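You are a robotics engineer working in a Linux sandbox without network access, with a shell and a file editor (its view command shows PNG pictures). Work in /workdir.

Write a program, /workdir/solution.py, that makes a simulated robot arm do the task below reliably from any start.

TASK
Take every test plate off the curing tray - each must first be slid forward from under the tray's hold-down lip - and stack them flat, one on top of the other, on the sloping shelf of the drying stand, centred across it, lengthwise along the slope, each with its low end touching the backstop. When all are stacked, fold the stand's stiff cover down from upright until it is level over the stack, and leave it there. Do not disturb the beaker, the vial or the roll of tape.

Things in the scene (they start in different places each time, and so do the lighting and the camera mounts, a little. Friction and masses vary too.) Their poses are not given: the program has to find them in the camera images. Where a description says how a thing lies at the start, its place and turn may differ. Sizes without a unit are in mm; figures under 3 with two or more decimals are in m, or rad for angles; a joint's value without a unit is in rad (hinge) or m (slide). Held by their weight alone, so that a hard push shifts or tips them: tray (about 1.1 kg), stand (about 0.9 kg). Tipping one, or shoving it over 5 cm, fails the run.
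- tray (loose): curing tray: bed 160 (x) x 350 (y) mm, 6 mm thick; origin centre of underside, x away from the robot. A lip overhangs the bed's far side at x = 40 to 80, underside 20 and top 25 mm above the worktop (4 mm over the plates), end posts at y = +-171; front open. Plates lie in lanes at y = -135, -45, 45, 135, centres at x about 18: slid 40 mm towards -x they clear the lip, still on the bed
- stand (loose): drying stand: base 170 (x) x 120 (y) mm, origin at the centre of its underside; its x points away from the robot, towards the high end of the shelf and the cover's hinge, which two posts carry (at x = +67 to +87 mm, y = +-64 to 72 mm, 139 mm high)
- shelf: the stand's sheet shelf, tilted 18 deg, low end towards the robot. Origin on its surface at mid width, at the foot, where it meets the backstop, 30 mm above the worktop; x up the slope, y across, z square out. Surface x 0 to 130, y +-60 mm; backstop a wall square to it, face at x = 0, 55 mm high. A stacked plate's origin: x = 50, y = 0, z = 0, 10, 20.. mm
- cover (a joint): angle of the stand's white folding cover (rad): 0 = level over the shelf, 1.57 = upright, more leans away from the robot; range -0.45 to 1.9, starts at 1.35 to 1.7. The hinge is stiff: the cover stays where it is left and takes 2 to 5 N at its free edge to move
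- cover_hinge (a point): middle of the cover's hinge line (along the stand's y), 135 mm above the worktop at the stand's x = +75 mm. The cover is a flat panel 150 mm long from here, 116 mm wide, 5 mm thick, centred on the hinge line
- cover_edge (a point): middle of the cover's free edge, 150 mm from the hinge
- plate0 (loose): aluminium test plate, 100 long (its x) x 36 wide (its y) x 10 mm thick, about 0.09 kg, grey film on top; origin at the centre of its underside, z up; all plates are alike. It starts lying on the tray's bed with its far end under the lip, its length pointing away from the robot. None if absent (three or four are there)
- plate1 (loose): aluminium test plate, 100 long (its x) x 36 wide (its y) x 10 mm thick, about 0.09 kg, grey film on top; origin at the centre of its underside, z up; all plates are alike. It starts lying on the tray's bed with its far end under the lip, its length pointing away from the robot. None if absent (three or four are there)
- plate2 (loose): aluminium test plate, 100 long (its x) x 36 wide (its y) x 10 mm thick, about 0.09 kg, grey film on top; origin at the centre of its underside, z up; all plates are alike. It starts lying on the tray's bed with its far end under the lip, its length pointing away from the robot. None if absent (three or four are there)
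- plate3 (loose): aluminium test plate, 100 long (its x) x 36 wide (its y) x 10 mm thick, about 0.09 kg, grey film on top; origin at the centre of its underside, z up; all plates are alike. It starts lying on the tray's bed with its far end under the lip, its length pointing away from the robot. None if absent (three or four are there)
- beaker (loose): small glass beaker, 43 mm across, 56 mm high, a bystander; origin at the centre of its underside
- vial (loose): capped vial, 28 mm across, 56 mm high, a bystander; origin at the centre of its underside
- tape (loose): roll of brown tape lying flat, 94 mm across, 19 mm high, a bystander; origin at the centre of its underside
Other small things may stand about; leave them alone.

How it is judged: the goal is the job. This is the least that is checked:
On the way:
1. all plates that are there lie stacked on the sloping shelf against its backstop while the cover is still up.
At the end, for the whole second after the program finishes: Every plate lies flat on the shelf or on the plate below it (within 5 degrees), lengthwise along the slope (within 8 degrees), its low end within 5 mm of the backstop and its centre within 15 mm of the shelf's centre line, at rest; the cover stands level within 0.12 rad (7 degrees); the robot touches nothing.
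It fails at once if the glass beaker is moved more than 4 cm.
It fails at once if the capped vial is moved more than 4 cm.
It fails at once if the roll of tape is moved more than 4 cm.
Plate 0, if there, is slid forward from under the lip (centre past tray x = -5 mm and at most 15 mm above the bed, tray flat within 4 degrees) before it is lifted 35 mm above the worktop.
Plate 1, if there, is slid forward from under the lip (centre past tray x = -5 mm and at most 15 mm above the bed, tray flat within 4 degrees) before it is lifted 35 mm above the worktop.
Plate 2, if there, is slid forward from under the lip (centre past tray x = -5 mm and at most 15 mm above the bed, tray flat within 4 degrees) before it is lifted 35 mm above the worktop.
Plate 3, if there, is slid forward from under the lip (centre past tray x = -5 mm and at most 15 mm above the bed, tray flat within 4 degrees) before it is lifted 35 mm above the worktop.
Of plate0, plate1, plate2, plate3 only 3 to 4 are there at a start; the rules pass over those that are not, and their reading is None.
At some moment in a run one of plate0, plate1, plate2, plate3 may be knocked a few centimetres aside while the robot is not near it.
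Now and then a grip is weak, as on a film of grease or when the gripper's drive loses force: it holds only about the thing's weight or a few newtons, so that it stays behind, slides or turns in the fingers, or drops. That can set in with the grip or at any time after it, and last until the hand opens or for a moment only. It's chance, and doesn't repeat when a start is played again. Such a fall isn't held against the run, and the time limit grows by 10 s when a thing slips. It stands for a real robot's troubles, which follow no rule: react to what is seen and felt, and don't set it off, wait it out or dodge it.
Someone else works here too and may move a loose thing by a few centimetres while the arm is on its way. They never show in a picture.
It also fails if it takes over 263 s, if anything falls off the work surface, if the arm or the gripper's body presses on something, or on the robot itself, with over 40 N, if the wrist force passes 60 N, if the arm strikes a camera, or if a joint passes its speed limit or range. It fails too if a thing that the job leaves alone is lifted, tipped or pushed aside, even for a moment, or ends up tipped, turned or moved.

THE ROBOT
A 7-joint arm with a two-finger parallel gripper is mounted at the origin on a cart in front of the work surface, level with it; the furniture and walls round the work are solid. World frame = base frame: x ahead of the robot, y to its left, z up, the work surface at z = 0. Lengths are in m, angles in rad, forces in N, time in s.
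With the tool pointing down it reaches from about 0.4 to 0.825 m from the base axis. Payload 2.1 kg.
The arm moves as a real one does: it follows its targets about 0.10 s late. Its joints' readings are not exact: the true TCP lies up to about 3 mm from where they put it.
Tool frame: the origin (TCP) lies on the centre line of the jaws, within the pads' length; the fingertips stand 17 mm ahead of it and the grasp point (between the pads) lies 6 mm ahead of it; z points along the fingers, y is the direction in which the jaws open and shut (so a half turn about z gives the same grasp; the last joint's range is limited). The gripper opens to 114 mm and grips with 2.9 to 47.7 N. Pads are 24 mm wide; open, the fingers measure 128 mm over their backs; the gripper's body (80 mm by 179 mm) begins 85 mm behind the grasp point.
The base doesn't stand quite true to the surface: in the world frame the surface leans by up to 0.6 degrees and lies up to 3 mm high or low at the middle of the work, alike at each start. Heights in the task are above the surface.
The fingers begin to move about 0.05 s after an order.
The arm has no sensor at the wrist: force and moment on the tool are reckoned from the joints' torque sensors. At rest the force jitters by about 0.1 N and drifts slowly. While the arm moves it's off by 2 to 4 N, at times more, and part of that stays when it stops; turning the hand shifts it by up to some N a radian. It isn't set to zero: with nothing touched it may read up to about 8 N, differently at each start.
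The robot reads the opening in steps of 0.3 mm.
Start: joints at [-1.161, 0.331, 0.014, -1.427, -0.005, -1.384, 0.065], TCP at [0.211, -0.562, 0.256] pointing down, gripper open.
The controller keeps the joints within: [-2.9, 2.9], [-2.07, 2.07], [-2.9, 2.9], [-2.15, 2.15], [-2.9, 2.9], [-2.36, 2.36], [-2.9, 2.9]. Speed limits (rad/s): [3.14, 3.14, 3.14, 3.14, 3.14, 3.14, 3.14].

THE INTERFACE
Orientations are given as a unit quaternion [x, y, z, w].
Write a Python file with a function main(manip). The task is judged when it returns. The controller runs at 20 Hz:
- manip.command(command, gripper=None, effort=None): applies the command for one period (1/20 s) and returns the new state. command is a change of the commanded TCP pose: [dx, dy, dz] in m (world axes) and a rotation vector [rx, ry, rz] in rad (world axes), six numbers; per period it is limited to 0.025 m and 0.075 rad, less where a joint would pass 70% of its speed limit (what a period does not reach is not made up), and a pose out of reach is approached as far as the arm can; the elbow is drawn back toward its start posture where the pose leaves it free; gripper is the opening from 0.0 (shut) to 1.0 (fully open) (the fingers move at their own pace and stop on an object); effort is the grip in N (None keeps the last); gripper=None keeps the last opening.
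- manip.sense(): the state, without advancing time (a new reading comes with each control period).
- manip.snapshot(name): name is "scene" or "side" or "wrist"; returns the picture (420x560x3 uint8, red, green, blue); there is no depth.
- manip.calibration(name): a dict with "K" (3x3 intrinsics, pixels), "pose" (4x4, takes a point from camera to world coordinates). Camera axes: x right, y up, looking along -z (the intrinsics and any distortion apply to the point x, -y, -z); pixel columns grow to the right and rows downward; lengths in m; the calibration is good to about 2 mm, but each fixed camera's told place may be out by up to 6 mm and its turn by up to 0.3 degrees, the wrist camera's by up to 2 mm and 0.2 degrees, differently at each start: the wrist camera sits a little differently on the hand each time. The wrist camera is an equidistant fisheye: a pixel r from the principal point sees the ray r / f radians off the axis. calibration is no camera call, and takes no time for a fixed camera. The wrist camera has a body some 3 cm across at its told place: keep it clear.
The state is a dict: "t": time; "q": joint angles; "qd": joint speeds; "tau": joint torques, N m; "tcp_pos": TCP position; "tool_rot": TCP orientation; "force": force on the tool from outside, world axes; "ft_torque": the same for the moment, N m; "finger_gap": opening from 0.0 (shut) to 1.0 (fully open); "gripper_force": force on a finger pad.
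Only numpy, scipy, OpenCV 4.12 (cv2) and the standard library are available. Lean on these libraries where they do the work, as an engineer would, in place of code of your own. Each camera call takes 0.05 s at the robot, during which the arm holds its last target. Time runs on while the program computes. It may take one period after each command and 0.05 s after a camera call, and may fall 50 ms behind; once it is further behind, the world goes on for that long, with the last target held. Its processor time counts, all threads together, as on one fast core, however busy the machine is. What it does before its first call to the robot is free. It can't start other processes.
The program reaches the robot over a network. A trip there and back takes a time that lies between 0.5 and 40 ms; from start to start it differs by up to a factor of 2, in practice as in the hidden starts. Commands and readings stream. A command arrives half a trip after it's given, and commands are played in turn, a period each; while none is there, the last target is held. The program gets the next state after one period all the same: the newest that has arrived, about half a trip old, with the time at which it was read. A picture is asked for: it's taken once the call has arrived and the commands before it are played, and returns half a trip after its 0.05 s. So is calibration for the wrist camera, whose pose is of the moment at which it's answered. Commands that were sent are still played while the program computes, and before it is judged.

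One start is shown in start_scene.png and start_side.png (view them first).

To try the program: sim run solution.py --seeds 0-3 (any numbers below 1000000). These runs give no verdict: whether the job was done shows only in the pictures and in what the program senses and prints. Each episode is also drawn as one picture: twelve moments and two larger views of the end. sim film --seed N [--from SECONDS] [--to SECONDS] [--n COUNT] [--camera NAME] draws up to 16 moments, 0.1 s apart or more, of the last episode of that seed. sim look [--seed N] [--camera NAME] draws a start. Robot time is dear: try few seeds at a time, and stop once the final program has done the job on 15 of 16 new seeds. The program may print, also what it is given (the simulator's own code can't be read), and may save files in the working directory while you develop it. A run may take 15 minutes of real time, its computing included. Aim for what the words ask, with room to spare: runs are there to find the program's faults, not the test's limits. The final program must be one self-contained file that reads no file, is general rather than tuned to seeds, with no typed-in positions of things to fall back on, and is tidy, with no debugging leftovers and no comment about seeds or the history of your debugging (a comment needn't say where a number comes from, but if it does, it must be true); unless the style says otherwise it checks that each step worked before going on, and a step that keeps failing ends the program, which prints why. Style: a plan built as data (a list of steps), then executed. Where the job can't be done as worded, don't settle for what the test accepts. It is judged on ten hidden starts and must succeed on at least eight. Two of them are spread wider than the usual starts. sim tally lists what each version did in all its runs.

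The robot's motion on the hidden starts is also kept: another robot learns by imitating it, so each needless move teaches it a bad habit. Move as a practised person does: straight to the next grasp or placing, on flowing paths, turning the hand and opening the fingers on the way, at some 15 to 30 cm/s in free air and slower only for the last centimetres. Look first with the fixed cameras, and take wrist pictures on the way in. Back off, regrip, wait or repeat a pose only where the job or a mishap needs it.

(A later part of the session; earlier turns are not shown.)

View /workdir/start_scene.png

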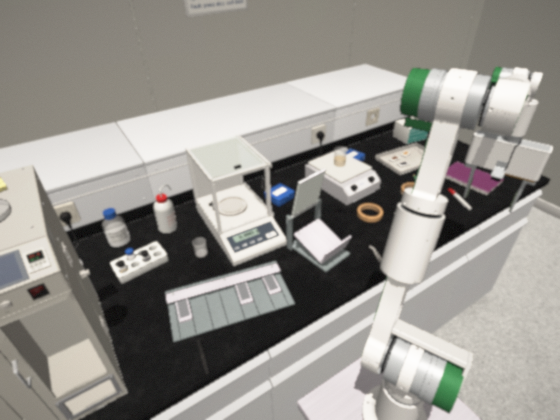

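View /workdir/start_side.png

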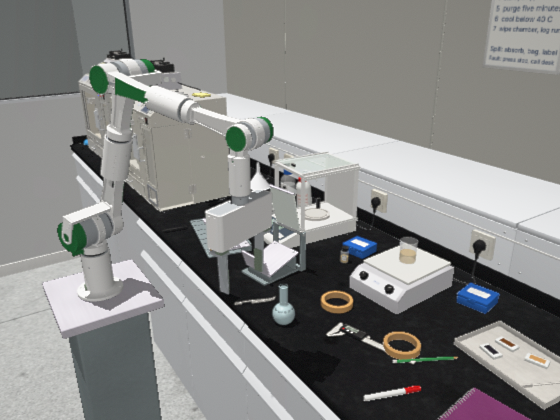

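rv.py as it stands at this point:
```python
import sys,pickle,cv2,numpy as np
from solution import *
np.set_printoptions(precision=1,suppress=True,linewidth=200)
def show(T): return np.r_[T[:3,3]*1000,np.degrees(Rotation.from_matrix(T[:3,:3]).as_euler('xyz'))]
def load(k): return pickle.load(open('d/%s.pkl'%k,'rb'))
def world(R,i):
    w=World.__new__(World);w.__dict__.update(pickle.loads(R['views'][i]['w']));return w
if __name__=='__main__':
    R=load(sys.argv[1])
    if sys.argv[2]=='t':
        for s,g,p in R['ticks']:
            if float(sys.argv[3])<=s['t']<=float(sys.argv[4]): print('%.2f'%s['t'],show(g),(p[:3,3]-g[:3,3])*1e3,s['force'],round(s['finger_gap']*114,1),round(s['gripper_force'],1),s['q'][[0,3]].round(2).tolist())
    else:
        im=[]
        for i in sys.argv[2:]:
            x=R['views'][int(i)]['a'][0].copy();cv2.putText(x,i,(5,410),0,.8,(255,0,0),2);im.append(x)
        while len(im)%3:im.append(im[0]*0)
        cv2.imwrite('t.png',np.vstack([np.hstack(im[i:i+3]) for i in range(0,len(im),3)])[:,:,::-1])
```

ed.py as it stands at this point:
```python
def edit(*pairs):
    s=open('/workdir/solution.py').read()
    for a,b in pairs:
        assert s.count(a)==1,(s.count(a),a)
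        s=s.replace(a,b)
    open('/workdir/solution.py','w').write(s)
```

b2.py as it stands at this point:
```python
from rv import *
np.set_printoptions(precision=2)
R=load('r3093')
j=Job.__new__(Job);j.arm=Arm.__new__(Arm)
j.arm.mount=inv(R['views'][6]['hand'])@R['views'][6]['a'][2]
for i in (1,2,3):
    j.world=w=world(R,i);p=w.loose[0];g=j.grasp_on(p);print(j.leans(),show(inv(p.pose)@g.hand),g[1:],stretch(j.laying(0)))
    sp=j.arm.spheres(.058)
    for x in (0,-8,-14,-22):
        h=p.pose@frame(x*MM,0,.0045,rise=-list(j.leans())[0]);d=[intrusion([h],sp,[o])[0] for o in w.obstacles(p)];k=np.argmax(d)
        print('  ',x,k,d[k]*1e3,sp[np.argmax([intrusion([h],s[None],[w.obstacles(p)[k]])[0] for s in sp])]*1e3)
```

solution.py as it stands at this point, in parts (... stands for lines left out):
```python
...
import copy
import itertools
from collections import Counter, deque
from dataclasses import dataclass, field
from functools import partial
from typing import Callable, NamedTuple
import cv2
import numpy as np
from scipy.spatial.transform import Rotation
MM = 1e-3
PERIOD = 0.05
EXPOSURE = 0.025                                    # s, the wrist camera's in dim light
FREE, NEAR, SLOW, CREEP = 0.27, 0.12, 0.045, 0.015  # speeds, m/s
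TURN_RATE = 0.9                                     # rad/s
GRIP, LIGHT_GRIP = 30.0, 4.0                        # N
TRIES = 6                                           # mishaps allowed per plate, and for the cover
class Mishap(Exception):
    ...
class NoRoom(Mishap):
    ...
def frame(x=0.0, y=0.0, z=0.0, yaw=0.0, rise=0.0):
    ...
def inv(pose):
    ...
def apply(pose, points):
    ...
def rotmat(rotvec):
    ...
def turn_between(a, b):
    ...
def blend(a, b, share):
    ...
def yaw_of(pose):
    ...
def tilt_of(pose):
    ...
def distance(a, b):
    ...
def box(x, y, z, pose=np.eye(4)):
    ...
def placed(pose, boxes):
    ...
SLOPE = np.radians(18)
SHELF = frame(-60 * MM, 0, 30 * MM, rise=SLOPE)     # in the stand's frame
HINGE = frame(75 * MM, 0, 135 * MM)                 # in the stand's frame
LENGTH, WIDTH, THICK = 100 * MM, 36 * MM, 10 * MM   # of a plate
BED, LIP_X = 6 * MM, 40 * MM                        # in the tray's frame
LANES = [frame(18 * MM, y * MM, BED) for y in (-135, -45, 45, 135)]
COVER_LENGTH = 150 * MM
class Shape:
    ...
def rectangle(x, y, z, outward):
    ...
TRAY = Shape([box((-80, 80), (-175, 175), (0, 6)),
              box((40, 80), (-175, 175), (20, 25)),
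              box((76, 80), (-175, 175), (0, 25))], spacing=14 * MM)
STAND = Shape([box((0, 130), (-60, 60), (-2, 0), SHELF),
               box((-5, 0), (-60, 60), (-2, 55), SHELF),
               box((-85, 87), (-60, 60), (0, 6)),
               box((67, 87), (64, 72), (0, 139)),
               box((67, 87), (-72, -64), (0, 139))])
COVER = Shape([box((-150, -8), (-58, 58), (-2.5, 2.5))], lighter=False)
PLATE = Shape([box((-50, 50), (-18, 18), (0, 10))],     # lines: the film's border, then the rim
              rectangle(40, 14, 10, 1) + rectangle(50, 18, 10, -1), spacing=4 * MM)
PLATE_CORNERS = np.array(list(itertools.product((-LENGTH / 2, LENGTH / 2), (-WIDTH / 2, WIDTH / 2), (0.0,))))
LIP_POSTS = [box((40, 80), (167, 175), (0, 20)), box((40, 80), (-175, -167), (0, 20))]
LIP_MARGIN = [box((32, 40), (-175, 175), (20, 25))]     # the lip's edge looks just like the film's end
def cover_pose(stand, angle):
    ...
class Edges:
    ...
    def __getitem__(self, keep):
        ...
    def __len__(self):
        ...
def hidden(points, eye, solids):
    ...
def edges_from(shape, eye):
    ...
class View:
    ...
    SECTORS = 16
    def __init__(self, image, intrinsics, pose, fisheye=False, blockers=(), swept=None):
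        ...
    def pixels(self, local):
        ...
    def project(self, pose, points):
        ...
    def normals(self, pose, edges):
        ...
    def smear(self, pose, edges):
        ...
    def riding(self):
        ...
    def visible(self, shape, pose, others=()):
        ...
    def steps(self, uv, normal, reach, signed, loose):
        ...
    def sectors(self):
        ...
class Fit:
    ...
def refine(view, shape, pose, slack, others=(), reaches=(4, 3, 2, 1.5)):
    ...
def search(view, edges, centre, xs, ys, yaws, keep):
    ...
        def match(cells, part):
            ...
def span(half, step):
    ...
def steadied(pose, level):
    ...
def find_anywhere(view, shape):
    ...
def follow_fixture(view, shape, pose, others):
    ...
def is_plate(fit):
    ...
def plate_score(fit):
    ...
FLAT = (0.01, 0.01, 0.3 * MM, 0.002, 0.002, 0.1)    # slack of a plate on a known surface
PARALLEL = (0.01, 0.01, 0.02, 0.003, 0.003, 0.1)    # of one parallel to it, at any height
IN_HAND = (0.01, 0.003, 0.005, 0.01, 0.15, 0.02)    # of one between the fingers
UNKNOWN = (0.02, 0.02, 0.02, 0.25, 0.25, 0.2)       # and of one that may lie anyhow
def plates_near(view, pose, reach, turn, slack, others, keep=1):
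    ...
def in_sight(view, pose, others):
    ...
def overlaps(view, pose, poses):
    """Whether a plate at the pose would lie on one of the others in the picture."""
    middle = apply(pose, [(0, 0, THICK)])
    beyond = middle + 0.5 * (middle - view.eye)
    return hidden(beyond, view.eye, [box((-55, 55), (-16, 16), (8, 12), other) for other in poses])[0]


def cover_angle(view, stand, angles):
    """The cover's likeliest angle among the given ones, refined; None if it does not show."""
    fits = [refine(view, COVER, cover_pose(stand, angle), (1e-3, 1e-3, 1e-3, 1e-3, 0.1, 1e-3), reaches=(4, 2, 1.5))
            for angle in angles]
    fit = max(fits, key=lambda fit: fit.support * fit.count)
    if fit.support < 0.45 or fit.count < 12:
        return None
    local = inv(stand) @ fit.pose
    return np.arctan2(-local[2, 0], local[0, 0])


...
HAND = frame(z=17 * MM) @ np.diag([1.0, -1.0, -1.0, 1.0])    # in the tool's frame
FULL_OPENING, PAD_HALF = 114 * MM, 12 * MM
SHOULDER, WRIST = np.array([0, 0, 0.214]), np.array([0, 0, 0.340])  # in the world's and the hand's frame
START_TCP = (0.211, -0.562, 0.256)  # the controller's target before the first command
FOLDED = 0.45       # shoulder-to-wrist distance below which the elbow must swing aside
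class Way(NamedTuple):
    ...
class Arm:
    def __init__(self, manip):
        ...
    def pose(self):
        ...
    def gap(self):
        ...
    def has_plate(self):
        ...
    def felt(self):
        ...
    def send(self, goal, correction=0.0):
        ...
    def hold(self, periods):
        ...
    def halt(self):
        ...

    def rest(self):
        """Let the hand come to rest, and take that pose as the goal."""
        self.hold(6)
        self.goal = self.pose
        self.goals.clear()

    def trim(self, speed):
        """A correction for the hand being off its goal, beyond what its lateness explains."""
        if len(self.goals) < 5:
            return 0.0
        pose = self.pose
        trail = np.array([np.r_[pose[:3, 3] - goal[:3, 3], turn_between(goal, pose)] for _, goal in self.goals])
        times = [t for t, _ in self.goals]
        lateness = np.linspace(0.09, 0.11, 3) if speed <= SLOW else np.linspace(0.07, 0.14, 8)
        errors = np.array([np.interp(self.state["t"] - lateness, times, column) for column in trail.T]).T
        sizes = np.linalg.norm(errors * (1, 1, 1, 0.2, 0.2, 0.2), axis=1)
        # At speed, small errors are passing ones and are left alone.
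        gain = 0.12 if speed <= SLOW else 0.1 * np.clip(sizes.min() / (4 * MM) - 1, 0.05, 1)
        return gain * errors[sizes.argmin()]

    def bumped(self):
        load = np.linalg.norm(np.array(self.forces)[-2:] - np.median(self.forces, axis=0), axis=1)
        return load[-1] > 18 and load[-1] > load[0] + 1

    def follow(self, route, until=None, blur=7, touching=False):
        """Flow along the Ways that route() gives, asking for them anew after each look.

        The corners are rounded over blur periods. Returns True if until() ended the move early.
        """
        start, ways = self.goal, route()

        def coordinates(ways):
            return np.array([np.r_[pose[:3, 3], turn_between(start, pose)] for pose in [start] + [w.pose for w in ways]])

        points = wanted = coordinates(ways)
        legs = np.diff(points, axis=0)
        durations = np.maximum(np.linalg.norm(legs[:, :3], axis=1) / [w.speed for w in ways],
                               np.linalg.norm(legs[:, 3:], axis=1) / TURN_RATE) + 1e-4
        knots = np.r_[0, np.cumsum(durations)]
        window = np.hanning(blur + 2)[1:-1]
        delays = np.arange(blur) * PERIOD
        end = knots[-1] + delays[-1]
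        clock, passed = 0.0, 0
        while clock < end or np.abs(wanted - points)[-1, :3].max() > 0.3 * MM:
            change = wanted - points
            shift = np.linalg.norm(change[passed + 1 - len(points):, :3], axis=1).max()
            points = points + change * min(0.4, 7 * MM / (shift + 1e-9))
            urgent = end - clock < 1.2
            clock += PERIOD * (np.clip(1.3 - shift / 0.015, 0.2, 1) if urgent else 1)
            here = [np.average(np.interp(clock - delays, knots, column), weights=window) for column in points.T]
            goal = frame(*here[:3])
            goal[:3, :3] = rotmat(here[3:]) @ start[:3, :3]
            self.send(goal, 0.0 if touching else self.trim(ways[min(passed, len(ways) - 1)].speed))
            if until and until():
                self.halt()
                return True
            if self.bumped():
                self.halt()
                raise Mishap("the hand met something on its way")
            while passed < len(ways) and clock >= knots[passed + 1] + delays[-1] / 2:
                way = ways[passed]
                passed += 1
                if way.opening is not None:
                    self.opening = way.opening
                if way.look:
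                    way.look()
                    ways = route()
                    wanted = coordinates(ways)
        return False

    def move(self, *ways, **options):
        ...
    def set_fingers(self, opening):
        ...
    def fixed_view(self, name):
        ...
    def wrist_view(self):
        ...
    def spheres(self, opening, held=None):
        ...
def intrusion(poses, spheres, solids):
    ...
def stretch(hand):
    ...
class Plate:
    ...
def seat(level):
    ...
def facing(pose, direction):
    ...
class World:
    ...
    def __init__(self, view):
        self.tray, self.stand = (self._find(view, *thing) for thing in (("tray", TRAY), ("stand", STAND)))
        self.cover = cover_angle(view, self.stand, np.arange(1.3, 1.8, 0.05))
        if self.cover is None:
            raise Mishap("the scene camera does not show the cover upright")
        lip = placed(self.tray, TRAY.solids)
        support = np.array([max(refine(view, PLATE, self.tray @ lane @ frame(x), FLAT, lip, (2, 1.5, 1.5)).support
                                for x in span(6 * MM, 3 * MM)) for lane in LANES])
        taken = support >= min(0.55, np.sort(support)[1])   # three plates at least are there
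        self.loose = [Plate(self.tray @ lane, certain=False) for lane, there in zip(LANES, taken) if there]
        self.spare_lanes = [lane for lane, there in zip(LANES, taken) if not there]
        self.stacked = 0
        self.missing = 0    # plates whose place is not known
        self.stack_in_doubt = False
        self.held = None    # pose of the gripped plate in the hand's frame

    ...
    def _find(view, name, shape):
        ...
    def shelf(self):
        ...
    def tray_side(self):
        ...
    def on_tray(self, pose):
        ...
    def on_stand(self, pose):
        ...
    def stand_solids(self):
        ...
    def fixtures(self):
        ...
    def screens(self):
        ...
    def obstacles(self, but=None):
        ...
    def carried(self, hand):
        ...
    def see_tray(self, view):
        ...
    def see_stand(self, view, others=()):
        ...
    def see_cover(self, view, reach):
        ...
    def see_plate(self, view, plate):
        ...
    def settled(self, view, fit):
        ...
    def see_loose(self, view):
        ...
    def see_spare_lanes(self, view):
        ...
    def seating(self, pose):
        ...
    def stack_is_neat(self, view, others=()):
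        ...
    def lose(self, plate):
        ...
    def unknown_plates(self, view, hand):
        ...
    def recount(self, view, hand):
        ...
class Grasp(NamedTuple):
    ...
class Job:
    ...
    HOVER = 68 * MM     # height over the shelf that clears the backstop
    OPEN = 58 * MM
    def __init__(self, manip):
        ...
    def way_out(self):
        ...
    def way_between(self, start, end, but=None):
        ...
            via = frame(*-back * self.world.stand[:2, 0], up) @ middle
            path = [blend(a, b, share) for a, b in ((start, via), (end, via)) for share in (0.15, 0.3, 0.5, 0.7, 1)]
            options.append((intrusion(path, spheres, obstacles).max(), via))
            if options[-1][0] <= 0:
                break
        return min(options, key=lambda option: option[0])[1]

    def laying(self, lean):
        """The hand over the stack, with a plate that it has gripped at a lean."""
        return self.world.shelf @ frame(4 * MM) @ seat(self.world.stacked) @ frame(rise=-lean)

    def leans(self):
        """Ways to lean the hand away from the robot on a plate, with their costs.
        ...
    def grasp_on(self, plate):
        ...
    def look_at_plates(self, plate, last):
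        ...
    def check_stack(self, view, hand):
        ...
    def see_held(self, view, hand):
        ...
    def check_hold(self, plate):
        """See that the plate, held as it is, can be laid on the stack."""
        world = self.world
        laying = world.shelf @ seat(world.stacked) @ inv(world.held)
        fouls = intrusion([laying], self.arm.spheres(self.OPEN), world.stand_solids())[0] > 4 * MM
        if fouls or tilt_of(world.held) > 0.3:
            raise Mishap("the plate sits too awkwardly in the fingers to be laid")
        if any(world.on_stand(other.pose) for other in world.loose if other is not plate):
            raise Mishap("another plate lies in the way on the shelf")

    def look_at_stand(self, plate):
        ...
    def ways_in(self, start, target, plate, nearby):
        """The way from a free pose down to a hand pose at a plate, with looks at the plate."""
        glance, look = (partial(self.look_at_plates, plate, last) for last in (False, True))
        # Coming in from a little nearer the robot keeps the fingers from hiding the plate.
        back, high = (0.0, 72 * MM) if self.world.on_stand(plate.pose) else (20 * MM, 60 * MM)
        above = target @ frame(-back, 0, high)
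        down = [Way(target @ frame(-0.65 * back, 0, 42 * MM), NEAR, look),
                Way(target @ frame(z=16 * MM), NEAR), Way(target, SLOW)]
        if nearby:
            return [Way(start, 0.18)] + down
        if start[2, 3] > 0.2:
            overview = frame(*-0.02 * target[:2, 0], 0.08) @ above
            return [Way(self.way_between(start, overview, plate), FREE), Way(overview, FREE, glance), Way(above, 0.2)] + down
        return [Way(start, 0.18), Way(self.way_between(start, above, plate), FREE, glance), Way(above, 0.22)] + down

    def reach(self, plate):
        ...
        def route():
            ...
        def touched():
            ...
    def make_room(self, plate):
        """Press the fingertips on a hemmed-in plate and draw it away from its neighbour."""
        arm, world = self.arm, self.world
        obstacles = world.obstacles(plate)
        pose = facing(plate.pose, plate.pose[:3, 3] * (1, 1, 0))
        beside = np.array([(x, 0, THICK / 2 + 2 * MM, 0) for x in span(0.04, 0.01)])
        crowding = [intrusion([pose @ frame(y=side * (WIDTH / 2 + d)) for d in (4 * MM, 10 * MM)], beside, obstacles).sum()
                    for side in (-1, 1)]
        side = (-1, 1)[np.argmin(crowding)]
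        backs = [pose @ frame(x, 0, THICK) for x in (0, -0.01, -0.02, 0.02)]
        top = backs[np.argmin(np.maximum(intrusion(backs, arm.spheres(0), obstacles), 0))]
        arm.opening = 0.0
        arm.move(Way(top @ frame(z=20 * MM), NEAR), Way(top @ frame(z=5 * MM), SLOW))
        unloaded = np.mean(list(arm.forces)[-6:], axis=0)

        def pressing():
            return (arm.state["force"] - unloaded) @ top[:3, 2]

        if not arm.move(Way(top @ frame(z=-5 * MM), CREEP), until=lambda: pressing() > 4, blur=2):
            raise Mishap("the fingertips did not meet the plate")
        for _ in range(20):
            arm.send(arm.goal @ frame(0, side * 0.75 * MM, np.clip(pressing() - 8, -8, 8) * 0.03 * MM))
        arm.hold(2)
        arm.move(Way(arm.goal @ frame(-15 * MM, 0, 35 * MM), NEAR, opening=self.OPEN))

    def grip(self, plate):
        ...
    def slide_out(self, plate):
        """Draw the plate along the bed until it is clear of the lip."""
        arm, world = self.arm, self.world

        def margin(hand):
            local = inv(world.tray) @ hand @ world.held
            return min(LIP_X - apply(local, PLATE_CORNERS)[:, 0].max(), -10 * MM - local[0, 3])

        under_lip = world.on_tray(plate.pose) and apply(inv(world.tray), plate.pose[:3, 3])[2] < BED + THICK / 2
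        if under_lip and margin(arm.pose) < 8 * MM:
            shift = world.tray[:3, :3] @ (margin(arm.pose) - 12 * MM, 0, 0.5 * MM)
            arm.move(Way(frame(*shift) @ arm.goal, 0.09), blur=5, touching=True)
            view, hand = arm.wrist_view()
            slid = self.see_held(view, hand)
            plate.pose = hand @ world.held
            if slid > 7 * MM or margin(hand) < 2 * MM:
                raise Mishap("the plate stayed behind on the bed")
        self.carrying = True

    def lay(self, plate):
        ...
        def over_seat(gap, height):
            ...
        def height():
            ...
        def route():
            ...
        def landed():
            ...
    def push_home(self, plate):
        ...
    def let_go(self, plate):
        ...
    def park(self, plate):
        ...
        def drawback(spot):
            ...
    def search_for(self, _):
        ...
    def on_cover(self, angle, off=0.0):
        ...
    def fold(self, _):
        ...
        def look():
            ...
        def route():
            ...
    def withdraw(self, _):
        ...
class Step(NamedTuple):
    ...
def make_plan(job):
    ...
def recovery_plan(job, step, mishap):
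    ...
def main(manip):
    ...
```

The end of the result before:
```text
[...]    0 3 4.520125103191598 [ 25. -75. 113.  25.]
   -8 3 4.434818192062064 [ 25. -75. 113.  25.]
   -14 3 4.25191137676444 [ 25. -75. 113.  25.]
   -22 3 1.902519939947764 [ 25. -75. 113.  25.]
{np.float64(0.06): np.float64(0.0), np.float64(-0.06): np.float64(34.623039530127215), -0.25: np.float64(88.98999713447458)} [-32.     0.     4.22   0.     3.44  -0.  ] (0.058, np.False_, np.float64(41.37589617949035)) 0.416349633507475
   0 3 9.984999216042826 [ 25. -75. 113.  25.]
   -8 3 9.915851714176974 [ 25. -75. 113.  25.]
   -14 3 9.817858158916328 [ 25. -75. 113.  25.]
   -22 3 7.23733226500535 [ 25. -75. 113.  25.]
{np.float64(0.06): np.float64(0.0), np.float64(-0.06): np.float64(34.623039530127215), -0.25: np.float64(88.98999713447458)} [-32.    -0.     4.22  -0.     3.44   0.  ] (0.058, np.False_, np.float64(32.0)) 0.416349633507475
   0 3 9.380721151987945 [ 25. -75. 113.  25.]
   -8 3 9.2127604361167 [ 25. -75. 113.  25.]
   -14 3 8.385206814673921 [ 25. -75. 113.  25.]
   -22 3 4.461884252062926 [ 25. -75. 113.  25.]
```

```bash
cd /workdir && time sim look --seed 100 --camera scene; python3 -c "
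import cv2,glob,os
f=max(glob.glob('pics/*'),key=os.path.getmtime);print(f,cv2.imread(f).shape)"; for f in d/r*.txt; do sed -n 2p $f; done | cut -c1-120 | sort -u | head -30
```

```text
picture: /workdir/pics/look_1.png
pics/look_1.png (420, 560, 3)
0.01 world [ 459.8 -101.9    0.2    0.    -0.     5.7] [619.3 211.1   0.    0.    0.   -9.9] 1.351 3 0.51
0.01 world [ 482.9 -128.1    0.1    0.    -0.     5.1] [543.9 209.4   0.1   0.   -0.   -2.4] 1.379 3 0.5
0.01 world [ 495.6 -138.3    0.2    0.    -0.     1.4] [598.9 230.    0.2   0.   -0.   -5.9] 1.478 3 0.47
0.01 world [431.   87.6   0.3  -0.   -0.   -3.7] [ 616.7 -210.6    0.2   -0.    -0.    -5.7] 1.472 4 0.46
0.01 world [431.   87.6   0.3  -0.   -0.   -3.7] [ 616.7 -210.6    0.2   -0.    -0.    -5.7] 1.472 4 0.48
0.01 world [436.9 -80.   -0.    0.   -0.    8.4] [607.5 223.5   0.1   0.    0.   -5. ] 1.315 4 0.51
0.01 world [436.9 -80.   -0.    0.   -0.    8.4] [607.5 223.5   0.1   0.    0.   -5. ] 1.315 4 0.55
0.01 world [460.2 -93.3   0.2   0.   -0.   18.3] [588.  260.1   0.1   0.   -0.  -14.1] 1.293 4 0.5
0.01 world [460.2 -93.3   0.2   0.   -0.   18.3] [588.  260.1   0.1   0.   -0.  -14.1] 1.293 4 0.51
0.01 world [483.8 -88.7   0.1   0.   -0.    7.6] [547.3 312.1   0.1  -0.    0.  -12.7] 1.61 3 0.5
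0.01 world [496.   99.8   0.4  -0.   -0.  -14.7] [ 464.7 -184.2    0.1   -0.    -0.    -9.9] 1.506 4 0.47
0.01 world [496.   99.8   0.4  -0.   -0.  -14.7] [ 464.7 -184.2    0.1   -0.    -0.    -9.9] 1.506 4 0.51
0.01 world [496.   99.8   0.4  -0.   -0.  -14.7] [ 464.7 -184.2    0.1   -0.    -0.    -9.9] 1.506 4 0.52
0.01 world [502.6 170.5   0.5  -0.   -0.   -6.1] [ 464.6 -148.4    0.1   -0.    -0.    -3.5] 1.443 3 0.49
0.01 world [502.7 190.2   0.3  -0.   -0.   -8. ] [ 489.9 -187.3    0.2   -0.    -0.   -10.1] 1.444 4 0.48
0.01 world [502.7 190.2   0.3  -0.   -0.   -8. ] [ 489.9 -187.3    0.2   -0.    -0.   -10.1] 1.444 4 0.53
0.01 world [508.4 145.8   0.    0.   -0.   -7.7] [ 502.  -170.6   -0.1   -0.     0.     1.8] 1.491 4 0.5
0.01 world [511.  205.9   0.3  -0.   -0.    0.8] [487.  -97.8   0.1  -0.   -0.    1.4] 1.463 4 0.44
0.01 world [511.4 189.7   0.1   0.   -0.   -7.4] [ 466.8 -176.7    0.     0.     0.   -13.1] 1.487 3 0.5
0.01 world [533.8 179.5   0.2   0.   -0.   -9. ] [ 538.  -179.7    0.1   -0.     0.     1.5] 1.487 3 0.44

real	0m0.886s
user	0m0.022s
sys	0m0.009s
```

```bash
cd /workdir && mkdir -p looks && for s in $(seq 1000 1159); do f=$(sim look --seed $s --camera scene | awk '{print $2}'); mv $f looks/$s.png; done; cat > sv.py <<'E'
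from rv import *
import glob
R=load('r3093');K,P=R['views'][0]['a'][1:3]
j=Job.__new__(Job);j.arm=Arm.__new__(Arm)
j.arm.mount=inv(R['views'][6]['hand'])@R['views'][6]['a'][2]
W={}
for f in sorted(glob.glob('looks/*.png')):
    try: w=World(View(cv2.imread(f)[:,:,::-1].copy(),K,P))
    except Mishap as m: print(f,m);continue
    W[f]=w
pickle.dump(W,open('d/survey.pk','wb'))
E
python3 sv.py; cat > sv2.py <<'E'
from rv import *
R=load('r3093')
j=Job.__new__(Job);j.arm=Arm.__new__(Arm)
j.arm.mount=inv(R['views'][6]['hand'])@R['views'][6]['a'][2]
W=pickle.load(open('d/survey.pk','rb'));A=[]
for f,w in W.items():
    j.world=w;w.loose=[Plate(w.tray@l) for l in LANES]
    p=min(w.loose,key=lambda p:distance(p.pose,w.stand));g=j.grasp_on(p);l=list(j.leans())[0]
    out=min(stretch(frame(*-.045*w.tray[:2,0])@j.grasp_on(q).hand) for q in w.loose)
    A.append(np.r_[show(w.tray)[[0,1,5]],show(w.stand)[[0,1,5]],w.cover,stretch(j.laying(l))*1e3,out*1e3,g.cost])
    if g.cost>3 or A[-1][7]<400: print(f,A[-1],show(inv(p.pose)@g.hand)[[0,4]],g.blocked)
A=np.array(A);print(len(A));print(A.min(0),A.max(0),sep='\n')
E
python3 sv2.py
```

```text
looks/1003.png the scene camera does not show the cover upright
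looks/1040.png the scene camera does not show the cover upright
looks/1059.png the scene camera does not show the cover upright
looks/1085.png the scene camera does not show the cover upright
looks/1118.png the scene camera does not show the cover upright
looks/1002.png [ 465.8  173.6   -6.8  375.8 -168.5    7.2    1.4  366.7  458.9    0. ] [0.  2.3] False
looks/1055.png [ 488.8  153.1  -16.4  437.6 -133.9   -1.7    1.6  433.4  487.9    8. ] [-8.   9.2] False
looks/1070.png [ 474.6  193.1    0.1  427.9 -102.7    7.6    1.5  401.2  360.2  126.3] [-32.  -14.3] False
looks/1112.png [ 473.  -215.     3.5  452.6   96.6    7.3    1.4  389.6  472.     0. ] [0.  1.1] False
looks/1126.png [ 539.1  178.3   -7.3  470.9 -113.2    5.3    1.6  453.2  415.   127.5] [-22.  -14.3] False
looks/1131.png [ 501.7  185.4   -8.4  417.9 -179.    -5.5    1.4  393.9  490.9    0. ] [-0.   2.3] False
looks/1137.png [ 424.5 -140.6    4.8  407.8  165.2   -8.3    1.5  396.4  415.4   19.7] [-14.    3.4] False
155
[ 388.7 -320.7  -28.7  375.8 -334.3  -17.9    1.3  366.7  360.2    0. ]
[592.4 286.4  20.4 604.9 321.2  12.3   1.9 581.7 675.7 127.5]
```

```bash
cd /workdir && cat > sv3.py <<'E'
from rv import *
R=load('r3093');K,P=R['views'][0]['a'][1:3]
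out=[]
for s in sys.argv[1:]:
    im=cv2.imread('looks/%s.png'%s);v=View(im[:,:,::-1].copy(),K,P)
    t=find_anywhere(v,TRAY);f=find_anywhere(v,STAND)
    fits=[refine(v,COVER,cover_pose(f.pose,a),(1e-3,1e-3,1e-3,1e-3,.1,1e-3),reaches=(4,2,1.5)) for a in np.arange(1.3,1.8,.05)]
    c=max(fits,key=lambda f:f.support*f.count)
    print(s,show(t.pose),round(t.support,2),show(f.pose),round(f.support,2),round(c.support,2),c.count)
    im=cv2.resize(im,None,fx=2,fy=2)
    for sh,ft in((TRAY,t),(STAND,f),(COVER,c)):
        for u in v.project(ft.pose,v.visible(sh,ft.pose).point):cv2.circle(im,(int(u[0]*2+.5),int(u[1]*2+.5)),1,(0,0,255),-1)
    out.append(im[250:750,200:860])
cv2.imwrite('t.png',np.vstack([np.hstack(out[i:i+3]) for i in range(0,len(out),3)]))
E
python3 sv3.py 1003 1040 1059 1085 1118 1002 1070 1126 1112
```

View /workdir/t.png

```text
1003 [ 444.6 -162.9   -0.2    0.     0.    10.3] 0.83 [533.9 315.8   0.2   0.   -0.   -3.4] 0.65 0.4 50
1040 [ 439.8 -137.9    0.     0.    -0.     8.7] 0.88 [565.1 284.8   0.1   0.   -0.   -7.8] 0.44 0.38 50
1059 [ 416.2 -138.8    0.1    0.    -0.     3.9] 0.98 [543.5 241.8   0.    0.   -0.  -12. ] 0.42 0.37 50
1085 [ 443.2 -123.7    0.2    0.    -0.    12.1] 0.87 [548.8 295.1   0.1   0.   -0.  -18.4] 0.66 0.41 50
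1118 [452.1  80.4  -0.2   0.    0.  -16.7] 0.91 [ 429.7 -220.3   -0.2    0.     0.   -13.4] 0.7 0.42 50
1002 [465.8 173.6  -0.1   0.    0.   -6.8] 0.8 [ 375.8 -168.5   -0.1    0.     0.     7.2] 0.64 0.65 50
1070 [474.6 193.1   0.1   0.   -0.    0.1] 0.84 [ 427.9 -102.7    0.1   -0.     0.     7.6] 0.66 0.64 50
1126 [539.1 178.3  -0.1  -0.    0.   -7.3] 0.68 [ 470.9 -113.2    0.2   -0.    -0.     5.3] 0.73 0.73 50
1112 [ 473.  -215.    -0.     0.     0.     3.5] 0.59 [452.6  96.6  -0.2   0.    0.    7.3] 0.7 0.68 50
```

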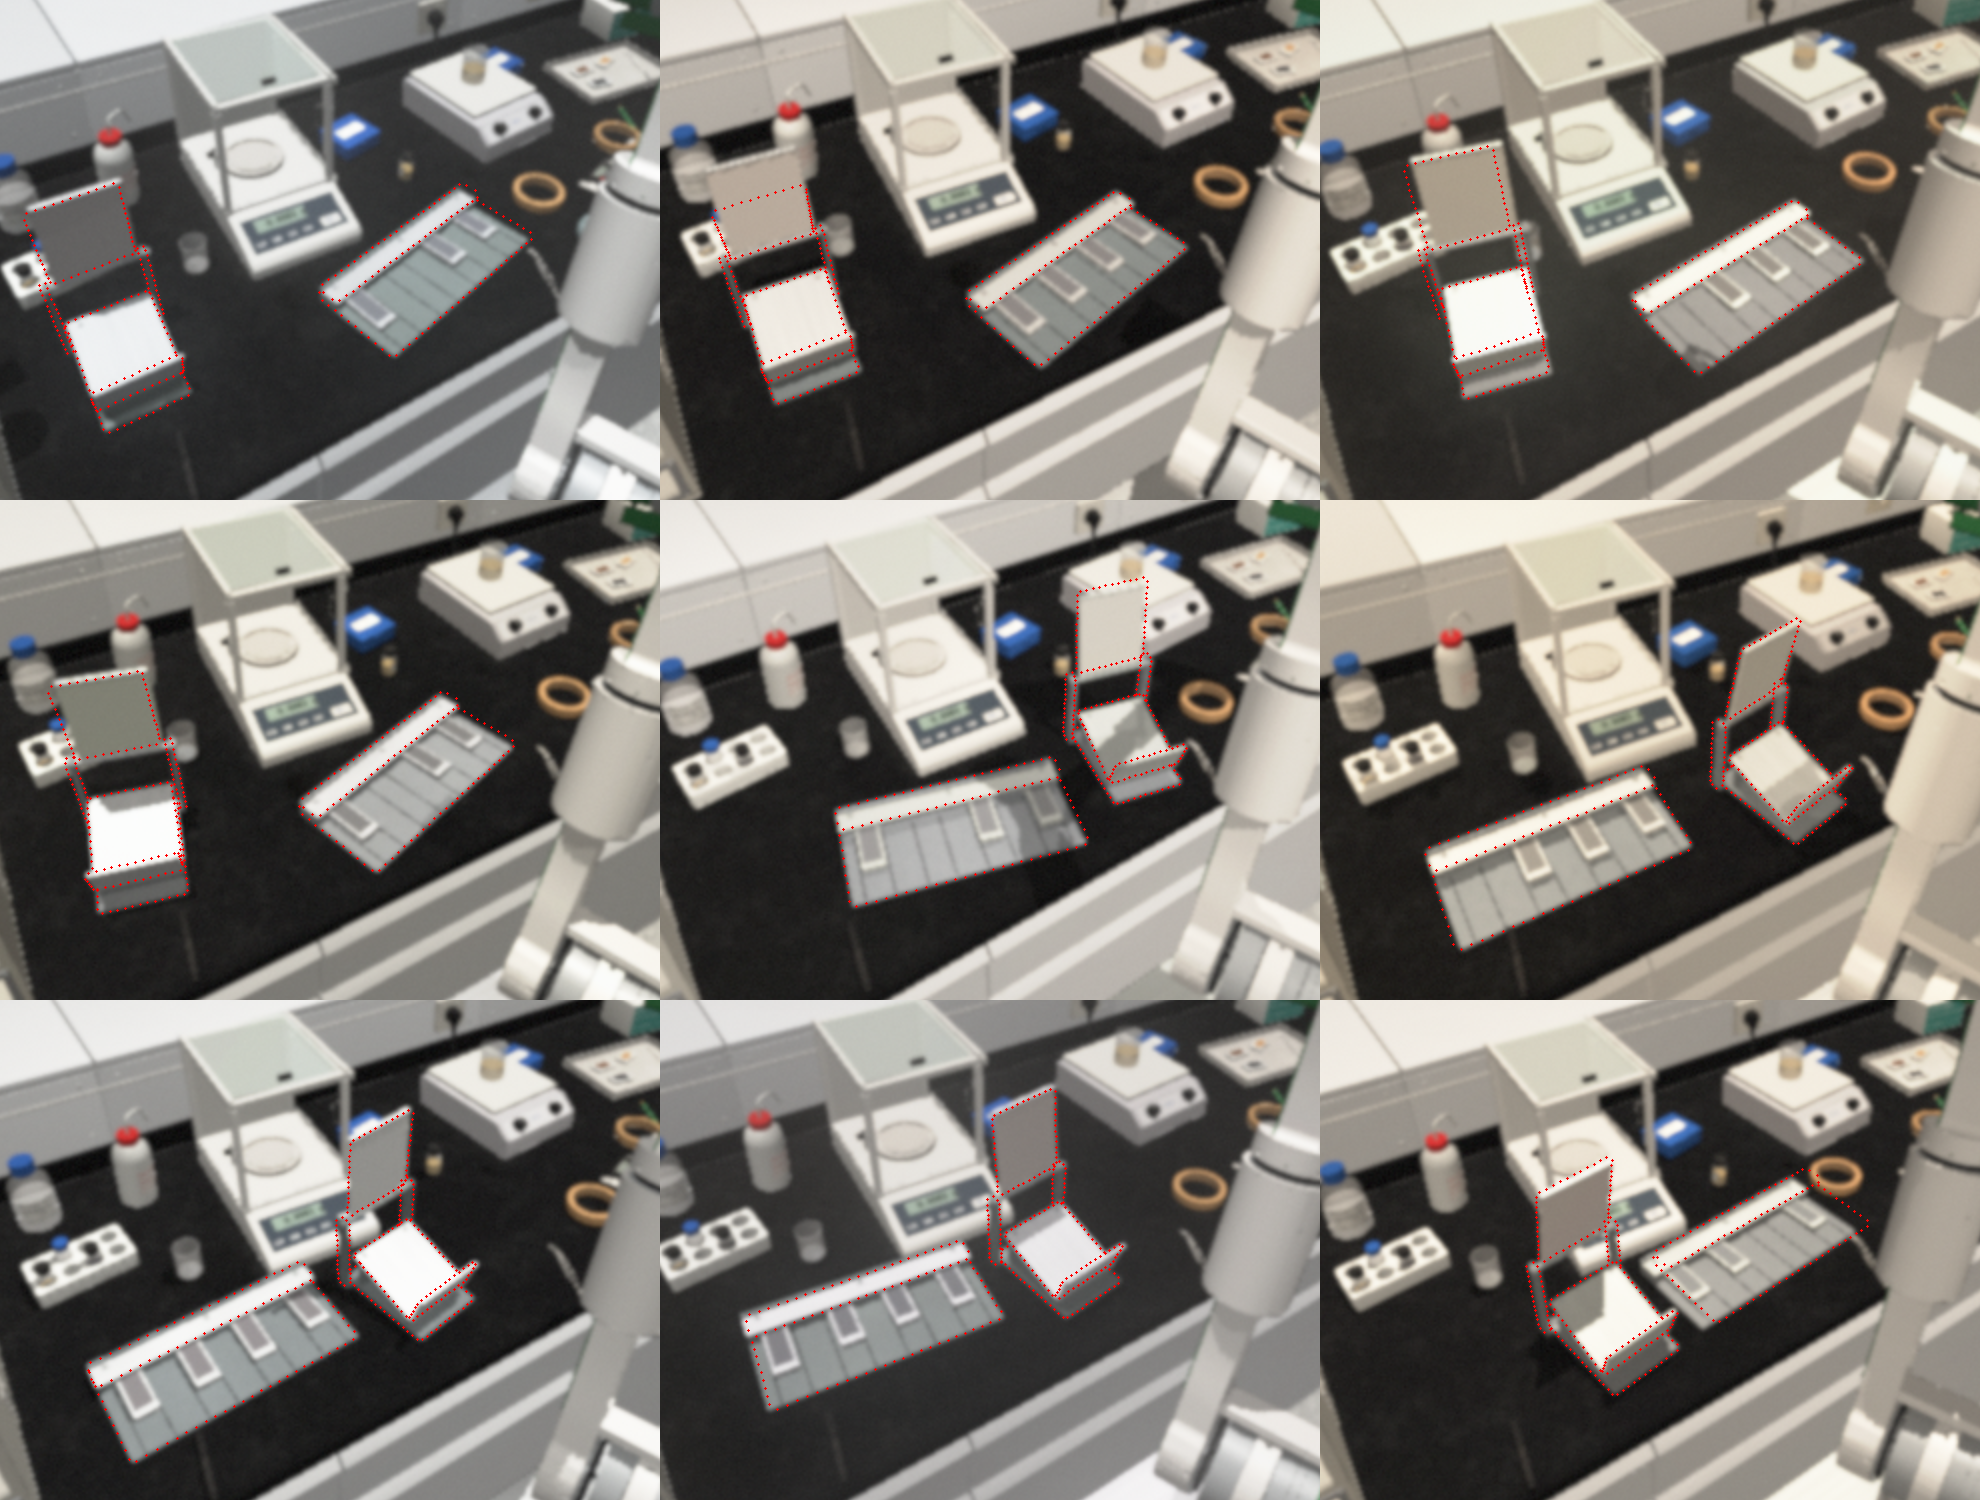

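```bash
cd /workdir && cat > b5.py <<'E'
from rv import *
for k in sys.argv[1:]:
    R=load(k);a=Arm.__new__(Arm);a.goals=deque(maxlen=8);o=[]
    for s,g,p in R['ticks']:
        a.state=s
        if len(a.goals)>=5:
            trail=np.array([np.r_[p[:3,3]-q[:3,3],turn_between(q,p)] for _,q in list(a.goals)+[(0,g)]]);times=[t for t,_ in a.goals]+[s['t']]
            e=np.array([np.interp(s['t']-np.linspace(.07,.14,8),times,c) for c in trail.T]).T
            o.append((s['t'],np.linalg.norm(e*(1,1,1,.2,.2,.2),axis=1).min()*1e3))
        a.goals.append((s['t'],g))
    o=np.array(o);print(k,np.percentile(o[:,1],[50,90,97,100]),np.unique(o[o[:,1]>7,0].round()))
E
python3 b5.py r3093 r2534 r2508 r2388 r2290 r2268 r1818 r1802 r1794 r1754
```

```text
r3093 [ 1.9  7.9 41.5 56.6] [ 7.  8.  9. 10. 11. 26. 34. 41.]
r2534 [ 1.9  4.   6.4 15. ] [15. 20. 21. 25. 28. 29. 36. 37. 57. 60. 64.]
r2508 [1.9 4.  5.6 8. ] [11. 19. 24. 41.]
r2388 [ 2.4  4.5  8.7 36.6] [19. 32. 33. 34. 35. 36. 37. 48.]
r2290 [ 1.8  4.2  5.9 10.4] [ 9. 24. 39. 47. 53. 59. 64.]
r2268 [2.1 3.8 5.2 8.4] [15. 18. 22. 28. 31. 33. 53.]
r1818 [2.3 3.7 4.5 6.9] []
r1802 [2.3 3.8 5.4 9.9] [ 9. 37.]
r1794 [2.1 3.9 5.2 7. ] [33.]
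r1754 [2.3 3.9 5.  6.9] []
```

```bash
cd /workdir && cat > e1.py <<'E'
from ed import edit
s=open('solution.py').read()
def cut(a,b): return s[s.index(a):s.index(b)]
edit(
(cut('    def trim(self, speed):','    def bumped'),'''    def error(self, speed):
        """How the hand is off its goal beyond what its lateness explains, and the size of that."""
        if len(self.goals) < 5:
            return np.zeros(6), 0.0
        pose = self.pose
        trail = np.array([np.r_[pose[:3, 3] - goal[:3, 3], turn_between(goal, pose)] for _, goal in self.goals])
        times = [t for t, _ in self.goals]
        lateness = np.linspace(0.09, 0.11, 3) if speed <= SLOW else np.linspace(0.07, 0.14, 8)
        errors = np.array([np.interp(self.state["t"] - lateness, times, column) for column in trail.T]).T
        sizes = np.linalg.norm(errors * (1, 1, 1, 0.2, 0.2, 0.2), axis=1)
        return errors[sizes.argmin()], sizes.min()

'''),
(cut('''        start, ways = self.goal, route()''','''            if until and until():'''),'''        start, ways = self.goal, route()

        def coordinates(ways):
            poses = [start] + [way.pose for way in ways]
            return np.array([np.r_[pose[:3, 3], turn_between(start, pose)] for pose in poses])

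        points = wanted = coordinates(ways)
        legs = np.diff(points, axis=0)
        durations = np.maximum(np.linalg.norm(legs[:, :3], axis=1) / [way.speed for way in ways],
                               np.linalg.norm(legs[:, 3:], axis=1) / TURN_RATE) + 1e-4
        knots = np.r_[0, np.cumsum(durations)]
        window = np.hanning(blur + 2)[1:-1]
        delays = np.arange(blur) * PERIOD
        end = knots[-1] + delays[-1]
        clock, passed = 0.0, 0
        while clock < end or np.abs(wanted - points)[-1, :3].max() > 0.3 * MM:
            change = wanted - points
            shift = np.linalg.norm(change[passed + 1 - len(points):, :3], axis=1).max()
            points = points + change * min(0.4, 7 * MM / (shift + 1e-9))
            speed = ways[min(passed, len(ways) - 1)].speed
            error, size = (np.zeros(6), 0.0) if touching else self.error(speed)
            # The pace drops while the arm falls behind, or the path still shifts near its end.
            pace = min(1.6 - size / 0.016, 1.3 - shift / 0.015 if end - clock < 1.2 else 1)
            clock += PERIOD * np.clip(pace, 0.2, 1)
            here = [np.average(np.interp(clock - delays, knots, column), weights=window) for column in points.T]
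            goal = frame(*here[:3])
            goal[:3, :3] = rotmat(here[3:]) @ start[:3, :3]
            # At speed, small errors are passing ones and are left alone.
            gain = 0.12 if speed <= SLOW else 0.1 * np.clip(size / (4 * MM) - 1, 0.05, 1)
            self.send(goal, gain * error)
'''),
(cut('    def laying(self, lean):','    # Looks.'),'''    def laying(self, held):
        """The hand pose that puts a plate, held so, on the stack."""
        return self.world.shelf @ seat(self.world.stacked) @ inv(held)

    def too_cramped(self, held):
        """Whether the hand leans back so far on a plate that the arm cannot fold enough to lay it."""
        return held[2, 0] < -0.12 and stretch(self.laying(held)) < FOLDED - 40 * MM

    def lean(self):
        """How far to lean the hand away from the robot on a plate, to reach a near stand with ease."""
        camera, stand = self.arm.spheres(WIDTH)[-1:], self.world.stand_solids()
        best = 0.0
        for lean in np.arange(0, 0.21, 0.02):
            hand = self.laying(frame(-4 * MM, rise=lean))
            if intrusion([hand], camera, stand)[0] > -3 * MM:
                break
            best = lean
            if stretch(hand) > FOLDED:
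                break
        return best

    def grasp_on(self, plate, aside=0.0):
        """The grasp that takes a plate nearest its middle with the hand clear, were the plate moved aside."""
        outward = np.r_[plate.pose[:2, 3], 0] / np.linalg.norm(plate.pose[:2, 3])
        pose = facing(plate.pose, outward) @ frame(y=aside)
        obstacles = self.world.obstacles(plate)
        leans = {self.lean(): 0, -0.25: 45 if self.too_cramped(frame(rise=-0.25)) else 15}     # with their costs
        flips = (0, np.pi) if pose[:3, 0] @ outward < 0.6 else (0,)
        choices = list(itertools.product((0, -4, -8, -14, 14, -22, 22, -32, 32), (0, 2), leans, flips))
        hands = [pose @ frame(yaw=flip) @ frame(x * MM, 0, (3.5 + up) * MM + PAD_HALF * abs(lean), rise=-lean)
                 for x, up, lean, flip in choices]
        options = []
        for opening, narrow in ((self.OPEN, 0), (48 * MM, 6), (42 * MM, 16)):
            depths = intrusion(hands, self.arm.spheres(opening), obstacles)
            for (x, up, lean, flip), hand, depth in zip(choices, hands, depths):
                cost = narrow + abs(x) + 4 * up + leans[lean] + flip + 20 * max(0, depth / MM)
                options.append(Grasp(hand, opening, depth > 3.5 * MM, cost))
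            if min(option.cost for option in options) < 6:
                break
        return min(options, key=lambda option: option.cost)

'''),
('''        laying = world.shelf @ seat(world.stacked) @ inv(world.held)
        fouls = intrusion([laying], self''','''        fouls = intrusion([self.laying(world.held)], self'''),
(cut('''        beside = np.array([(x, 0, THICK''','''        backs = [pose'''),'''        side = min((-1, 1), key=lambda side: sum(self.grasp_on(plate, side * d * MM).cost for d in (8, 15)))
'''),
('''        if under_lip and margin(arm.pose) < 8 * MM:
            shift = world.tray[:3, :3] @ (margin(arm.pose) - 12 * MM, 0, 0.5 * MM)
''','''        if under_lip and margin(arm.pose) < 8 * MM:
            # Close beside the stand's post only a cramped grip fits, so the plate is also drawn away from it.
            cramped = self.too_cramped(world.held)
            shift = world.tray[:3, :3] @ (margin(arm.pose) - 12 * MM, 20 * MM * world.tray_side * cramped, 0.5 * MM)
'''),
('''                raise Mishap("the plate stayed behind on the bed")
''','''                raise Mishap("the plate stayed behind on the bed")
            if cramped:
                raise Mishap("the plate needs a better grip to be laid")
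'''),
('''    fits = [refine(view, COVER, cover_pose(stand, angle), (1e-3, 1e-3, 1e-3, 1e-3, 0.1, 1e-3), reaches=(4, 2, 1.5))
            for angle in angles]
''','''    slack = (play, play, play, 4 * play, 0.1, 4 * play)
    fits = [refine(view, COVER, cover_pose(stand, angle), slack, reaches=(4, 2, 1.5)) for angle in angles]
'''),
('''def cover_angle(view, stand, angles):
    """The cover's likeliest angle among the given ones, refined; None if it does not show."""
''','''def cover_angle(view, stand, angles, play=1 * MM, least=0.45):
    """The cover's likeliest angle among the given ones, refined; None if its support is under the least.

    play is how far the hinge may be from where the stand's pose puts it.
    """
'''),
('fit.support < 0.45 or fit.count < 12','fit.support < least or fit.count < 12'),
('np.arange(1.3, 1.8, 0.05))','np.arange(1.3, 1.8, 0.05), play=4 * MM, least=0.25)'),
('''            return [Way(self.way_between(start, overview, plate), FREE), Way(overview, FREE, glance), Way(above, 0.2)] + down
''','''            via = self.way_between(start, overview, plate)
            return [Way(via, FREE), Way(overview, FREE, glance), Way(above, 0.2)] + down
'''),
)
E
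cp solution.py d/sol_v12.py; python3 e1.py; cp d/survey.pk d/survey0.pk; python3 sv.py; python3 sv2.py; cat > b2.py <<'E'
from rv import *
A=pickle.load(open('d/survey0.pk','rb'));B=pickle.load(open('d/survey.pk','rb'))
d=np.array([B[k].cover-A[k].cover for k in A]);print(np.percentile(d,[0,5,50,95,100])*100,np.percentile([w.cover for w in B.values()],[0,3,50,97,100])*100)
R=load('r3093');j=Job.__new__(Job);j.arm=Arm.__new__(Arm)
j.arm.mount=inv(R['views'][6]['hand'])@R['views'][6]['a'][2]
for k,i in(('r2534',40),('r2508',21),('r2388',23)):
    j.world=w=world(load(k),i)
    for p in w.loose:
        if w.on_stand(p.pose):print(k,show(inv(w.shelf)@p.pose),[[round(j.grasp_on(p,s*d*MM).cost) for d in(8,15)] for s in(-1,1)])
for i in range(3,30):
    V=R['views'][i];w=world(R,i);v=View(*V['a']);w.see_stand(v);print(i,cover_angle(v,w.stand,w.cover+span(.3,.05)),end='; ')
E
python3 b2.py
```

```text
[-33.3  -8.4   0.6  11.2  25.4] [130.5 135.7 155.5 173.1 179.6]
r2534 [49.8 38.8 -1.1  0.  -0.  -0.4] [[168, 168], [91, 6]]
r2508 [ 49.3 -39.   -3.1   0.    0.   -0.4] [[87, 6], [158, 158]]
r2388 [49.5 38.5 -1.5  0.1  0.6 -0. ] [[131, 131], [96, 7]]
3 None; 4 1.5369673082302122; 5 1.525924091502787; 6 1.547106753638147; 7 1.5494563402130486; 8 1.54075865794225; 9 1.5466603535350008; 10 1.5635802466939777; 11 1.7672984780657768; 12 None; 13 None; 14 None; 15 1.5184359518543755; 16 1.5487303748990333; 17 None; 18 None; 19 None; 20 None; 21 1.5256451504105832; 22 1.5476233499379755; 23 None; 24 None; 25 None; 26 None; 27 1.1633365112996303; 28 1.2220429397385728; 29 1.5127690654571155; 
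Traceback (most recent call last):
  File "/workdir/sv2.py", line 8, in <module>
    p=min(w.loose,key=lambda p:distance(p.pose,w.stand));g=j.grasp_on(p);l=list(j.leans())[0]
                                                                                ^^^^^^^
AttributeError: 'Job' object has no attribute 'leans'. Did you mean: 'lean'?
```

```bash
cd /workdir && cat > b2.py <<'E'
from rv import *
import glob,time
seen=set()
for f in sorted(glob.glob('d/r*.pkl')):
    k=f[2:-4]
    try: R=load(k);v=View(*R['views'][0]['a']);w=World(v)
    except Exception as e: print(k,e);continue
    key=round(w.stand[0,3],3)
    if key in seen: continue
    seen.add(key)
    a=[cover_angle(v,w.stand,np.arange(1.3,1.8,.05),p*MM,.25) for p in(1,2.5,4)]
    log=R['log'];c=[]
    for n,l in enumerate(log):
        if 'PUSH_HOME' in l:
            i=int([m for m in log[n:] if m.split()[1]=='view'][0].split()[2])
            try:
                w2=world(R,i);v2=View(*R['views'][i]['a']);st=follow_fixture(v2,STAND,w2.stand,[]);t=time.process_time();c.append(cover_angle(v2,st,np.arange(1.3,1.8,.07)));t=time.process_time()-t
            except Exception as e: c.append(None)
    print(k,[round(x,2) for x in map(float,a)],[x and round(float(x),2) for x in c],[l.split()[3] for l in log if ' cover ' in l][:1],round(t,3))
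E
python3 b2.py
```

```text
r1410 [1.48, 1.42, 1.45] [1.47, 1.46, 1.47] ['1.484'] 0.015
r1605 [1.38, 1.38, 1.37] [1.37, 1.4, 1.39] ['1.38'] 0.015
r1606 [1.49, 1.49, 1.51] [1.5, 1.49, 1.45] ['1.513'] 0.015
r1608 [1.44, 1.44, 1.52] [1.46, 1.43, 1.45] ['1.437'] 0.014
r1609 [1.35, 1.36, 1.36] [1.41, 1.42, 1.42] ['1.435'] 0.016
r1751 [1.61, 1.62, 1.62] [1.58, 1.59, 1.6] ['1.603'] 0.018
r1752 [1.47, 1.4, 1.44] [1.42, 1.48, 1.48, 1.28] ['1.448'] 0.015
r1753 [1.48, 1.5, 1.55] [1.4, 1.28, 1.31] ['1.549'] 0.015
r1754 [1.49, 1.49, 1.48] [1.48, 1.5, 1.5, 1.5] ['1.507'] 0.016
r1802 [1.31, 1.32, 1.35] [1.38, 1.36, 1.36, 1.37] ['1.287'] 0.016
r1814 [1.38, 1.39, 1.44] [] [] 0.016
r1818 [1.29, 1.38, 1.35] [1.33, 1.39, 1.38, 1.38] ['1.362'] 0.016
r3093 [1.46, 1.47, 1.53] [1.55, 1.56, 1.55, 1.54, 1.27] ['1.513'] 0.015
```

```bash
cd /workdir && sim run dev.py --seeds 1070 & sleep 1; cd /workdir; wait; sim run dev.py --seeds 1126; sim run dev.py --seeds 1002
```

```text
seed 1070: ran (41.81 s, 2.02 s of it while the program computed)
  peaks (forces smoothed over 0.04 s; joint_speed as a share of its limit): {'wrist_N': 12.09, 'joint_speed': 0.52}; upsets: ['plate3 knocked at 36.6 s']
  printed:
    6.1 s, slide_out: the plate needs a better grip to be laid.
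    Done: 4 plates stacked, cover at 0.01 rad.
    r5358
seed 1070 drawn, picture: /workdir/pics/film_42_1070.png
1 run
seed 1126: ran (41.48 s, 1.77 s of it while the program computed)
  peaks (forces smoothed over 0.04 s; joint_speed as a share of its limit): {'wrist_N': 11.79, 'joint_speed': 0.48}; upsets: ['stand was moved 25 mm at 2.1 s']
  printed:
    6.1 s, slide_out: the plate needs a better grip to be laid.
    Done: 4 plates stacked, cover at -0.00 rad.
    r5378
seed 1126 drawn, picture: /workdir/pics/film_43_1126.png
1 run
seed 1002: ran (32.59 s, 1.69 s of it while the program computed)
  peaks (forces smoothed over 0.04 s; joint_speed as a share of its limit): {'wrist_N': 6.69, 'joint_speed': 0.49}
  printed:
    Done: 3 plates stacked, cover at 0.01 rad.
    r5397
seed 1002 drawn, picture: /workdir/pics/film_44_1002.png
1 run
```

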